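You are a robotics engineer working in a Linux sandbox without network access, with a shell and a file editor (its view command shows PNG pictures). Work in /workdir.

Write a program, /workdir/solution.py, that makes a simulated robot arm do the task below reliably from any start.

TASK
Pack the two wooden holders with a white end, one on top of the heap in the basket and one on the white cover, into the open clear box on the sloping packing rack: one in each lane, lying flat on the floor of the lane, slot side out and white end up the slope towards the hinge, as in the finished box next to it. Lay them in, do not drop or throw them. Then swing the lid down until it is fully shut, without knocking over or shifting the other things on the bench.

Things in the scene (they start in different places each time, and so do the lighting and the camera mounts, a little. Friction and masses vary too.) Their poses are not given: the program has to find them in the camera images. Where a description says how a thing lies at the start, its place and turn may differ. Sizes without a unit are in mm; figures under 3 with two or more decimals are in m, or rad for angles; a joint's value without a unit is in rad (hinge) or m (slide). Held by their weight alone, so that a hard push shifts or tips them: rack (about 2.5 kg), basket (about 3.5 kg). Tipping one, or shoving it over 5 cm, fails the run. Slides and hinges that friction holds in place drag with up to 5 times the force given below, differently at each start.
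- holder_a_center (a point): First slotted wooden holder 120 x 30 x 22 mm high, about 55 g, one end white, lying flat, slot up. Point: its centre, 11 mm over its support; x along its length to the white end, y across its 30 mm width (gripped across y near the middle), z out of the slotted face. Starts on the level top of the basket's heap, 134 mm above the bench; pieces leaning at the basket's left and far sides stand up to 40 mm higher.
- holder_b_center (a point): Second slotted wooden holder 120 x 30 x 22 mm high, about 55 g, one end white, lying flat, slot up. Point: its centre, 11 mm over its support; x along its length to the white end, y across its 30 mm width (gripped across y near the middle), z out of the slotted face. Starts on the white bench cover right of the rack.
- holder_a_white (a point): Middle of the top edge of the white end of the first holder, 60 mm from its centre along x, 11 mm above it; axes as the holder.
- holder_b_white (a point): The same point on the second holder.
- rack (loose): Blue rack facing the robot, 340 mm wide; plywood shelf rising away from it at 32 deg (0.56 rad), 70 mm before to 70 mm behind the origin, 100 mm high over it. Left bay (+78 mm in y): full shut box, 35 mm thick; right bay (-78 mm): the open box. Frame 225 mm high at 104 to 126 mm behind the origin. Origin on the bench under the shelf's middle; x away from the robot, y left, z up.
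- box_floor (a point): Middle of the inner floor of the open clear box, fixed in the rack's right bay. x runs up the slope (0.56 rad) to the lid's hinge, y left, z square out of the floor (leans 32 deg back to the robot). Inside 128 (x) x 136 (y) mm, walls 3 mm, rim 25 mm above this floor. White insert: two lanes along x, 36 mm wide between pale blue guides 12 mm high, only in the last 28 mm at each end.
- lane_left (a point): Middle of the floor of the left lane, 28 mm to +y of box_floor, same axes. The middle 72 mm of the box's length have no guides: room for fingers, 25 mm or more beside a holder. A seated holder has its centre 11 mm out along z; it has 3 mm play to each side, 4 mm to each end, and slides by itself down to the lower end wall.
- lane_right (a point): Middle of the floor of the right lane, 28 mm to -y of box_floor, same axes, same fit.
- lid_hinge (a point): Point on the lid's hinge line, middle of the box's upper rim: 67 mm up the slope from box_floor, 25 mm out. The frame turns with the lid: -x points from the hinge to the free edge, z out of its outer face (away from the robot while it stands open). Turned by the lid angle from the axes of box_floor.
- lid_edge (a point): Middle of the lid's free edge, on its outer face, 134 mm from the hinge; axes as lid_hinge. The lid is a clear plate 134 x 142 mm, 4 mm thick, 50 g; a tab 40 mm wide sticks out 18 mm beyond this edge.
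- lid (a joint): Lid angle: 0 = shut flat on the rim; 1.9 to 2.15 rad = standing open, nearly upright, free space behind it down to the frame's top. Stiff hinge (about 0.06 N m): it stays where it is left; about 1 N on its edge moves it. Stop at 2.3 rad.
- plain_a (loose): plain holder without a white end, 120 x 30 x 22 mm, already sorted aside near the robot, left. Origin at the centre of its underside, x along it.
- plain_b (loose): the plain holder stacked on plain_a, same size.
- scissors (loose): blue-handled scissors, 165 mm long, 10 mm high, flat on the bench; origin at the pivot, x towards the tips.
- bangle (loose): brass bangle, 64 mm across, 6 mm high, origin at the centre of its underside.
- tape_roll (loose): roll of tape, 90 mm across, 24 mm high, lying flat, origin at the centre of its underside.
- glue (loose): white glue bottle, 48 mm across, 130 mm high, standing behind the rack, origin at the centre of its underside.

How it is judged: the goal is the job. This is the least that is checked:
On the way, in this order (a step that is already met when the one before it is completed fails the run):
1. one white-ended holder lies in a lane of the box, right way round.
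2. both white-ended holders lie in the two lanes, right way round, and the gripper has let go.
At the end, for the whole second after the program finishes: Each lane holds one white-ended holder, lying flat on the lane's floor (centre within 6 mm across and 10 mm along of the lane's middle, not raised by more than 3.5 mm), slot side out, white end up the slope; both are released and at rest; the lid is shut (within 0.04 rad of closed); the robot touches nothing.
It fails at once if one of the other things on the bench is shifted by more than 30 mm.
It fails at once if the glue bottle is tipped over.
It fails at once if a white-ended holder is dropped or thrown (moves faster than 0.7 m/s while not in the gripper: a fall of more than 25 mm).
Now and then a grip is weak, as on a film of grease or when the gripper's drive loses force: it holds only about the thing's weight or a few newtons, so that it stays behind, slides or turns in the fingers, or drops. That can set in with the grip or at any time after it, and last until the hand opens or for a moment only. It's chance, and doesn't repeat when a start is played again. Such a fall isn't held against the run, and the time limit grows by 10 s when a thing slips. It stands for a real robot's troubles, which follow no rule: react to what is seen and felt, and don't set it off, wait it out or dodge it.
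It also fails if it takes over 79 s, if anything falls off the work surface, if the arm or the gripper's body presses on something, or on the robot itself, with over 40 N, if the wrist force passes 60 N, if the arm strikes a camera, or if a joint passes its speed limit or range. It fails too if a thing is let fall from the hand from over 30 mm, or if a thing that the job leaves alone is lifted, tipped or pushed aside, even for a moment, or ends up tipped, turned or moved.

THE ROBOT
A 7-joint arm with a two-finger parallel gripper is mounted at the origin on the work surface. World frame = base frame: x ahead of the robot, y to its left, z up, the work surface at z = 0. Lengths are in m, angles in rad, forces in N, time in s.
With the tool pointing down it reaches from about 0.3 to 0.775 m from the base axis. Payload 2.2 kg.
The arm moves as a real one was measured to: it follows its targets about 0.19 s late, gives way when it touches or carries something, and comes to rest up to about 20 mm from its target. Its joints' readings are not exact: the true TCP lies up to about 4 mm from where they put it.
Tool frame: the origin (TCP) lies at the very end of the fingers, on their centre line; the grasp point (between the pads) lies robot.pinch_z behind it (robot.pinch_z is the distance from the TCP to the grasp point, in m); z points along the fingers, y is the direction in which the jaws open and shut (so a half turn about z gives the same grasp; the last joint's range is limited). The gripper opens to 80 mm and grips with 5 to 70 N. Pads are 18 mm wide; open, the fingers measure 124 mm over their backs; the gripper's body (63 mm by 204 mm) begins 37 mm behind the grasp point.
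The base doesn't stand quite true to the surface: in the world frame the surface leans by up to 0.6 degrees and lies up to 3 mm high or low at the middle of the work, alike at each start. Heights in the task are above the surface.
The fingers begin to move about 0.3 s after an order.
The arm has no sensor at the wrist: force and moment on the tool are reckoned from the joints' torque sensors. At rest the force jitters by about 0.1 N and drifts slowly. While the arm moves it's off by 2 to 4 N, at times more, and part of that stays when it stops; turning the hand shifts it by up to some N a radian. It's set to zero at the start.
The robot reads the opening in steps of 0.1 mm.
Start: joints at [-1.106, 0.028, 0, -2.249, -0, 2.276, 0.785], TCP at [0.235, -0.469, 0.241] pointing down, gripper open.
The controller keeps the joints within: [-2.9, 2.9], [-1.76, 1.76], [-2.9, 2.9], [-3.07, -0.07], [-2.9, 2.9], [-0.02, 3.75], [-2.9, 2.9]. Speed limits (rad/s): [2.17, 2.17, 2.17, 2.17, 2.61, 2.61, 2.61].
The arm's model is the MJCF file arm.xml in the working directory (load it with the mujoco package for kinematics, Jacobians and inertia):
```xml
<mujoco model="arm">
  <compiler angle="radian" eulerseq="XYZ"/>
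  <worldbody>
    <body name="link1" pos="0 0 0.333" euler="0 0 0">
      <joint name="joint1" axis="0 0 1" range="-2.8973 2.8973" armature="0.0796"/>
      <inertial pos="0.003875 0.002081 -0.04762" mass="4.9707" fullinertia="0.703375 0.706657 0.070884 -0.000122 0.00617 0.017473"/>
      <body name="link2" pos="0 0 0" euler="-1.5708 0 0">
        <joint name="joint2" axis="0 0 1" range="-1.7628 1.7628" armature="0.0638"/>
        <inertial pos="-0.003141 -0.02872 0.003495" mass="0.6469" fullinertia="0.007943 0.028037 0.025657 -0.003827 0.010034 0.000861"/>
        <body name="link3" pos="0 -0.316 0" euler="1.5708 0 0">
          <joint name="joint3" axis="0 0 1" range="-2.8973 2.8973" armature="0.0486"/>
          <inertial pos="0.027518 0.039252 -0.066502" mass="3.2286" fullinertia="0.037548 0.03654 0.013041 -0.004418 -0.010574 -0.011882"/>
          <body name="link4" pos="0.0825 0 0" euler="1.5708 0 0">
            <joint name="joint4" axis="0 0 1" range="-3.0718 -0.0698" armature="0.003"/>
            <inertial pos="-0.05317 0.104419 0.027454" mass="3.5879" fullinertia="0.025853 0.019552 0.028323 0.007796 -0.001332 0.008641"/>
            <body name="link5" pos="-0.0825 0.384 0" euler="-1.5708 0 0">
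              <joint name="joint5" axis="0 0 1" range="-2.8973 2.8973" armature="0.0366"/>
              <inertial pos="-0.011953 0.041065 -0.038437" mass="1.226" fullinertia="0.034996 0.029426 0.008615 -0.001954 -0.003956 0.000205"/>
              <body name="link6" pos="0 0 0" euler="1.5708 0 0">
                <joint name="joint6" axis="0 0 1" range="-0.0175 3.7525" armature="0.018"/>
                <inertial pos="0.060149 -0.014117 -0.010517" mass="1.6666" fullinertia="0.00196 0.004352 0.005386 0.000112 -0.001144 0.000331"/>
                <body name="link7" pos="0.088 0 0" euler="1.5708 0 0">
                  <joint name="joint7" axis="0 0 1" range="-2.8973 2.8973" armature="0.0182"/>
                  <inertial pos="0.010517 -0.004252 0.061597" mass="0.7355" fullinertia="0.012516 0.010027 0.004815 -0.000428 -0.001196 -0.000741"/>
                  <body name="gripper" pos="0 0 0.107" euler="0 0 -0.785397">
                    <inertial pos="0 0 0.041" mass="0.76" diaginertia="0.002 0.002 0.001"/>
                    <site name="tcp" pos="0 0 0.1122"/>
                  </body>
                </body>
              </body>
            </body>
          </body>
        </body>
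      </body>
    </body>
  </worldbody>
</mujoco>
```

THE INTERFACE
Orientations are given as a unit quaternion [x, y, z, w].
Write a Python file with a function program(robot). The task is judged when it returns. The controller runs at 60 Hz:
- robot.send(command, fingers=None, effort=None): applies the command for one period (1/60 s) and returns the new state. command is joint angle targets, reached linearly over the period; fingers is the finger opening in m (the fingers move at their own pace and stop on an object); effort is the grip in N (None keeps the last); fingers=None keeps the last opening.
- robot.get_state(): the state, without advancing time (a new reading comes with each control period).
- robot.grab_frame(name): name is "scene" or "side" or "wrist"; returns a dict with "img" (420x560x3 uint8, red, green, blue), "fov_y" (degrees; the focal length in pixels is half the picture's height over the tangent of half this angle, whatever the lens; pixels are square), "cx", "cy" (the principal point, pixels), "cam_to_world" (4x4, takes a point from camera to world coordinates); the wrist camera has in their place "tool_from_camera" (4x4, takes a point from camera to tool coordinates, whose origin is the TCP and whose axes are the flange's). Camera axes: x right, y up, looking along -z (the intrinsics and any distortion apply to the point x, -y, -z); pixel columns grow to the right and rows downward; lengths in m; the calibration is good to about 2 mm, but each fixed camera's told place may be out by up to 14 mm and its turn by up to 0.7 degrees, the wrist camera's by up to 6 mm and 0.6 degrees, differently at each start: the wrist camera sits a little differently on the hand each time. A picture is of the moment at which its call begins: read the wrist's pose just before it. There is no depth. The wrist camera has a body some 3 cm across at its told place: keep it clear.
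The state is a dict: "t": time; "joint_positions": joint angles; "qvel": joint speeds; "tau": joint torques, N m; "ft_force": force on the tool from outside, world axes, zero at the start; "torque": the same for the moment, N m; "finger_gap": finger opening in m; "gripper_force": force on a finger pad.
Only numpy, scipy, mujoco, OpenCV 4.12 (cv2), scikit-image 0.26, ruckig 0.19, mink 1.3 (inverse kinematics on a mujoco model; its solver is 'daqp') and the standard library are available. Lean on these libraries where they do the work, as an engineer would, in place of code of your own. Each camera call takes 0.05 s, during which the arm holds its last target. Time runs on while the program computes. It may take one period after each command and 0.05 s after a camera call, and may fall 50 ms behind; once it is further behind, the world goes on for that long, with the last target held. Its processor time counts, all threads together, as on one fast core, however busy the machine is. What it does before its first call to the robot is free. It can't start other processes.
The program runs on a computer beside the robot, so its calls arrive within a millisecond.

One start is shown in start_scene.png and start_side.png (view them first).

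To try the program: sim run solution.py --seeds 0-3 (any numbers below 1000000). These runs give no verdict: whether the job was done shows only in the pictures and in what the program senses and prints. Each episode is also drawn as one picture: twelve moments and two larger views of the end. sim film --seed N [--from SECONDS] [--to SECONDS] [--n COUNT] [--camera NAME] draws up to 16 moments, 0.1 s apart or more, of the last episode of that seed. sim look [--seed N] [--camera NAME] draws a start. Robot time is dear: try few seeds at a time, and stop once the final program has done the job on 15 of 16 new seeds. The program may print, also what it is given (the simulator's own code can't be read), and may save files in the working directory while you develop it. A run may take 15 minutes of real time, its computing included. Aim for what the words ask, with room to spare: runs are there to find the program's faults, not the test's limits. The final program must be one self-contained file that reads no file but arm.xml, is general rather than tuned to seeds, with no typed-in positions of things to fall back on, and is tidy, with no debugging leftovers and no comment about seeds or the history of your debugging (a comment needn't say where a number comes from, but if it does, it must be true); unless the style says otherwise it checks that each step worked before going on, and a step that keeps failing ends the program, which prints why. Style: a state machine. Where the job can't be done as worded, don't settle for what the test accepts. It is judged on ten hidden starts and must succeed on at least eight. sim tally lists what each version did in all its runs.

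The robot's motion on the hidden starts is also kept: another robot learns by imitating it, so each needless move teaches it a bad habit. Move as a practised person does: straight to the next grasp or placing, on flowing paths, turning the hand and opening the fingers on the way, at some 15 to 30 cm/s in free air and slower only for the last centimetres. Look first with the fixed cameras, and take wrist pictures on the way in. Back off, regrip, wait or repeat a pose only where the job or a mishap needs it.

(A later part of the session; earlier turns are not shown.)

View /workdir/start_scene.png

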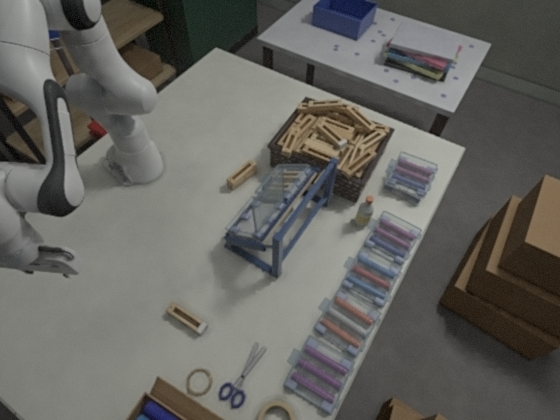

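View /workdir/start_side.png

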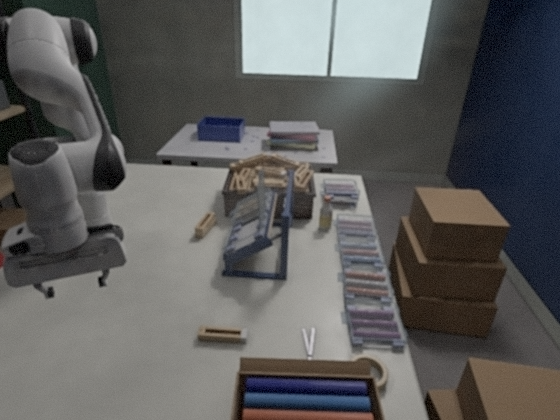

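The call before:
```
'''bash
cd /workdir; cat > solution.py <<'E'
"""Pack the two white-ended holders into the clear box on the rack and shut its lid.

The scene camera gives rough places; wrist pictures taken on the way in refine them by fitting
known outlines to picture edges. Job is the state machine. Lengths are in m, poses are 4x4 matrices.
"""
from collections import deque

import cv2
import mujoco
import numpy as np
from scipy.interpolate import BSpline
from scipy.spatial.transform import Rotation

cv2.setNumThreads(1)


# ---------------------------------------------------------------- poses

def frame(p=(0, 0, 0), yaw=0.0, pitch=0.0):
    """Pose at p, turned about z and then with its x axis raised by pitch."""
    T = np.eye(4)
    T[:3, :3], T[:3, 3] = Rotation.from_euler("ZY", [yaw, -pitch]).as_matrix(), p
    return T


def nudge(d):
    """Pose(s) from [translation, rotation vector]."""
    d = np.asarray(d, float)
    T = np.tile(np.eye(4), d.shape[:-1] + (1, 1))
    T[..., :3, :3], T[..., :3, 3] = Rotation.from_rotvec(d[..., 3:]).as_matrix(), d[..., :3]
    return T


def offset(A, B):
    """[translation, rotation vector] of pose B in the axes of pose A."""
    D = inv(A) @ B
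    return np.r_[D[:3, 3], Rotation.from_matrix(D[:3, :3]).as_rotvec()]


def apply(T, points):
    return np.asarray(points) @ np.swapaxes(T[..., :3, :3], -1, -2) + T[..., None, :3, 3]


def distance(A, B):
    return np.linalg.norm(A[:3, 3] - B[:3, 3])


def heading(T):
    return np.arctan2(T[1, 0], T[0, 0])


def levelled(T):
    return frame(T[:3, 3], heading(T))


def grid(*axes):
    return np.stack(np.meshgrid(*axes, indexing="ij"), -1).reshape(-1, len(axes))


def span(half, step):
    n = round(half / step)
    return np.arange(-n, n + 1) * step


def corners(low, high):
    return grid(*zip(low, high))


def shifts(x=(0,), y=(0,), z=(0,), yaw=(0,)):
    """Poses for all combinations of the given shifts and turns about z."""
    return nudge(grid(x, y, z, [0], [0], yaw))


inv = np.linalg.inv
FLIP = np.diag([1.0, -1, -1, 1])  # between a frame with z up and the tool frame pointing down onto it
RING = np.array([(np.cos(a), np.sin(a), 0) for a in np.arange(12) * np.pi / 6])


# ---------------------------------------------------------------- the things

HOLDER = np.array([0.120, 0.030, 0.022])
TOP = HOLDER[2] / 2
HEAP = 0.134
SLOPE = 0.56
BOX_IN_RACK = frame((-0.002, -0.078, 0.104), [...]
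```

```text
seed 8: ran (22.18 s, 0.07 s of it while the program computed)
  peaks (forces smoothed over 0.04 s; joint_speed as a share of its limit): {'wrist_N': 14.48, 'joint_speed': 0.74}
  printed:
    0.17     find 0.873 [ 469.3 -374.3   11.   -20.9    0.     0. ]
    0.17     find 0.672 [ 512.2  312.5  145.  -312.7    0.     0. ]
    0.17    survey [ 564.7 -102.8  104.    80.  -560.     0. ] [3.  0.2 2.2]
    0.17 STATE reach
    0.17     go 4 2.545 enderr 0.000
    1.08     find 0.963 [ 447.4 -369.9   11.     9.1    0.     0. ]
    1.08    see_holder 0.96/0.96 [ 447.4 -370.    12.    -9.2    0.3   -0.1]
    1.33    see_holder 0.98/0.98 [ 447.9 -370.2   12.5   -8.1    1.    -0.2]
    1.67    see_holder 0.98/0.98 [ 448.1 -369.2   12.5   -9.5    2.5   -0.2]
    2.10 STATE grip
    2.72 STATE carry
    2.72     go 8 3.540 enderr 0.000
    3.32    see_held 0.97/0.58 [ 0.5  0.1 -0.  -1.2  1.6  1.6] 29.996
    4.35    see_held 0.87/0.52 [ 0.6  0.1  0.2 -1.2  1.5  2.6] 29.996
    4.35    see_box 0.71/0.44 [ 550.3  -99.3  108.4   86.5 -560.2   -3.7]
    4.52    see_held 0.89/0.53 [ 0.6  0.1  0.1 -1.3  1.8  3.2] 29.997
    4.52    see_box 0.81/0.57 [ 550.7  -99.2  108.1   89.7 -560.5   -2.1]
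    4.72    see_held 0.90/0.54 [ 0.7  0.1  0.5 -1.3  2.   0.7] 29.996
    4.72    see_box 0.96/0.59 [ 551.   -99.2  108.1   89.3 -559.4   -0.2]
    4.98    see_held 0.92/0.55 [ 0.6  0.1  0.2 -1.5  2.1  1.9] 29.996
    4.98    see_box 0.93/0.50 [ 551.5  -99.1  108.6   90.4 -559.4   -1.3]
    5.25    see_held 0.94/0.56 [ 0.6  0.1  0.3 -1.5  2.   1.5] 29.996
    5.25    see_box 0.77/0.31 [ 551.9  -98.9  108.    90.  -559.7   -0. ]
    5.25 STATE lower
    6.03    touch True held-lane [ 1.2 -0.2  1.3 -3.7 -2.5  1.6]
    6.38 STATE withdraw
    6.38     go 3 1.699 enderr 0.000
    7.07    lane_of -1 1.00/0.94 [-2.4 -0.5  2.5  0.9 -9.8 -3.1]
    7.07 STATE reach
    7.07     go 6 3.573 enderr 0.000
    8.87     find 0.784 [ 581.6  270.6  145.  2365.3    0.     0. ]
    8.87    see_holder 0.32/0.32 [ 512.2  312.5  145.  -312.7    0.     0. ]
    9.23     find 0.960 [ 495.   324.3  145.  -342.7    0.     0. ]
    9.23    see_holder 0.92/0.92 [ 494.   325.1  152.1 -311.8   -1.1    0.1]
    9.58    see_holder 0.98/0.98 [ 493.9  325.3  150.6 -311.8    0.6   -0. ]
    10.05 STATE grip
    10.67 STATE carry
    10.67     go 8 3.913 enderr 0.000
    11.28    see_held 0.92/0.57 [-1.   0.2 -1.9 -0.6  0.1  0.8] 30.000
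    12.67    see_held 0.88/0.54 [-1.   0.2 -2.2 -0.5  0.8  5.3] 30.000
    12.67    see_box 0.63/0.63 [ 551.9  -98.9  108.    90.  -559.7   -0. ]
    12.87    see_held 0.97/0.59 [-0.9  0.1 -1.7 -0.5  0.8  3.1] 30.000
    12.87    see_box 0.79/0.70 [ 551.5  -98.4  110.2   91.1 -560.3   -1. ]
    13.08    see_held 0.95/0.58 [-0.8  0.1 -1.5 -0.5  0.9  2. ] 30.000
    13.08    see_box 0.84/0.59 [ 551.1  -97.3  110.    91.9 -560.4   -0.2]
    13.30    see_held 0.90/0.54 [-0.7  0.1 -1.  -0.5  1.1  1. ] 30.000
    13.30    see_box 0.81/0.40 [ 551.6  -97.6  108.2   89.3 -560.6    1.5]
    13.60    see_held 0.92/0.55 [-0.7  0.  -1.  -0.6  0.7 -0.5] 30.000
    13.60    see_box 0.77/0.38 [ 551.5  -97.7  107.8   90.7 -560.2   -1. ]
    13.60 STATE lower
    14.43    touch True held-lane [ 0.6 -0.   1.1 -1.  -2.9  0.4]
    14.78 STATE withdraw
    14.78     go 3 1.802 enderr 0.000
    15.50    lane_of 1 0.96/0.96 [-2.2 -0.1  1.8  1.1 -2.4 -2.6]
    15.50 STATE shut_lid
    15.50     go 13 4.914 enderr 0.000
    19.88    touch True [-54.2  -0.3  29.8]
    19.88 STATE finish
    19.88     go 1 0.907 enderr 0.000
    Done: both holders are packed and the lid is shut.
    TAG 37333
seed 9: ran (29.6 s, 0.12 s of it while the program computed)
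  peaks (forces smoothed over 0.04 s; joint_speed as a share of its limit): {'wrist_N': 12.23, 'joint_speed': 0.65}
  printed:
    0.10     find 0.846 [ 468.8 -410.    11.  -411.8    0.     0. ]
    0.10     find 0.728 [ 533.5  428.1  145.  -351.8    0.     0. ]
    0.10    survey [ 557.2  -15.1  104.   -90.  -560.    -0. ] [ 1.9 -4.   2.7]
    0.10 STATE reach
    0.10     go 4 2.508 enderr 0.000
    0.98     find 0.879 [ 474.3 -422.3   11.  -321.8    0.     0. ]
    0.98    see_holder 1.00/1.00 [ 473.4 -422.4   12.6 -402.2    0.2   -0.1]
    1.25    see_holder 1.00/1.00 [ 473.5 -422.3   12.3 -403.6   -0.3    0. ]
    1.57    see_holder 1.00/1.00 [ 473.2 -421.5   11.8 -403.7    0.6   -0. ]
    2.00 STATE grip
    2.62 STATE carry
    2.62     go 8 4.037 enderr 0.000
    3.22    see_held 0.98/0.56 [-0.7  0.1  0.1 -1.3  0.4  0.9] 29.975
    4.73    see_held 0.90/0.51 [-0.6  0.2  0.4 -1.3  0.3  1.2] 29.976
    4.73    see_box 0.79/0.54 [ 567.6  -33.2  109.6  -94.6 -559.4    2.4]
    4.92    see_held 0.95/0.54 [-0.6  0.2  0.5 -1.3  0.6 -0.2] 29.976
    4.92    see_box 0.93/0.72 [ 568.   -32.7  109.8  -91.6 -559.6   -2.1]
    5.17    see_held 0.85/0.48 [-0.5  0.2  0.5 -1.3  0.7 -0.4] 29.976
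    5.17    see_box 0.91/0.54 [ 568.5  -32.6  109.7  -91.3 -560.3   -0.7]
    5.38    see_held 0.95/0.54 [-0.6  0.2  0.3 -1.3  1.   0.5] 29.976
    5.38    see_box 0.88/0.39 [ 568.2  -32.8  108.8  -93.1 -560.4    0.8]
    5.63    see_held 0.97/0.55 [-0.6  0.1  0.4 -1.2  1.3  1. ] 29.976
    5.63    see_box 0.81/0.31 [ 567.8  -32.8  108.4  -93.9 -560.6    0.5]
    5.63 STATE lower
    6.65    touch False held-lane [ 0.8 -0.6  1.3 -0.7 -2.5 -0.3]
    7.00 STATE withdraw
    7.00     go 3 1.391 enderr 0.000
    7.70    lane_of -1 0.97/0.92 [ -2.7  -0.7   2.3   3.  -11.    2. ]
    7.70 STATE reach
    7.70     go 6 3.551 enderr 0.000
    9.48     find 0.895 [ 550.4  410.2  145.  -411.8    0.     0. ]
    9.48    see_holder 0.86/0.67 [ 545.4  405.8  154.8 -327.8   -0.5    0.1]
    9.70    see_holder 0.97/0.94 [ 546.4  408.1  151.2 -336.6   -0.8    0.2]
    10.22    see_holder 0.98/0.98 [ 546.2  407.6  150.1 -338.6   -2.4    0.1]
    10.67 STATE grip
    11.28 STATE carry
    11.28     go 8 3.932 enderr 0.000
    11.90    see_held 0.98/0.56 [-1.5  0.1 -0.9 -1.8 -2.6  2.3] 30.000
    13.32    see_held 0.64/0.44 [-1.5  0.1 -0.9 -1.8 -2.6  2.3] 29.999
    13.3 s: the holder is slipping in the fingers
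    13.32 STATE set_down
    13.32     go 6 3.066 enderr 0.000
    16.07    touch True held-lane [ -30.   408.7   57.5  -68.4  553.5 -235.1]
    16.42 STATE search
    16.42     go 1 0.775 enderr 0.000
    17.31     find 0.724 [ 631.7  356.8   11.  2446.2    0.     0. ]
    17.31     find 0.904 [ 544.3  408.3  150.1 -368.6   -2.4    0.1]
    17.31     find 0.000 None
    17.31     find 0.000 None
    17.37    find_lost 0.99/0.99 [ 548.2  407.5  151.2 -338.2   -9.5  -13.6]
    17.37    lane_of None 0.99/0.99 [ -28.7  408.5   57.3  -83.2  549.9 -233.8]
    17.37 STATE reach
    17.37    choose_grasp [-3.   0.  -6.8  0.   0.   0. ] 0.056
    17.37     go 2 1.232 enderr 0.000
    17.43    see_holder 1.00/1.00 [ 548.2  407.7  150.8 -337.3   -3.1    0. ]
    17.98 STATE grip
    18.60 STATE carry
    18.60     go 8 3.933 enderr 0.000
    19.20    see_held 0.93/0.54 [-0.3  0.  -0.3 -1.3 -3.1  3.5] 30.001
    20.65    see_held 0.85/0.50 [-0.2  0.1  0.4 -1.4 -2.8 -0.8] 30.000
    20.65    see_box 0.66/0.65 [ 569.2  -34.4  109.7  -91.8 -559.7   -1.7]
    20.85    see_held 0.87/0.50 [-0.2  0.1  0.4 -1.4 -2.2 -0.5] 30.001
    20.85    see_box 0.82/0.76 [ 568.3  -33.6  110.6  -90.5 -560.6   -2.1]
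    21.05    see_held 0.89/0.51 [-0.2  0.1  0.5 -1.5 -1.7 -0.8] 30.000
    21.05    see_box 0.85/0.62 [ 567.9  -33.4  109.9  -90.2 -560.9   -0.2]
    21.27    see_held 0.82/0.46 [-0.1  0.1  0.8 -1.5 -1.2 -2.3] 30.000
    21.27    see_box 0.83/0.42 [ 567.8  -33.2  108.9  -89.2 -560.2   -0.7]
    21.53    see_held 0.82/0.46 [-0.1  0.2  1.  -1.5 -0.8 -4.1] 30.000
    21.53    see_box 0.70/0.34 [ 567.5  -33.   108.5  -87.7 -559.5   -1. ]
    21.53 STATE lower
    22.23    touch True held-lane [ 0.6  0.4  1.7  1.1 -1.6 -1.8]
    22.58 STATE withdraw
    22.58     go 3 1.391 enderr 0.000
    23.28    lane_of 1 0.96/0.93 [-2.7  0.   1.8  0.5 -4.9 -2.7]
    23.28 STATE shut_lid
    23.28     go 13 4.523 enderr 0.000
    27.30    touch True [-54.2  -0.3  29.9]
    27.30 STATE finish
    27.30     go 1 0.907 enderr 0.000
    Done: both holders are packed and the lid is shut.
    TAG 85581
seed 8 drawn, picture: /workdir/pics/film_23_8.png
seed 9 drawn, picture: /workdir/pics/film_23_9.png
2 run
```

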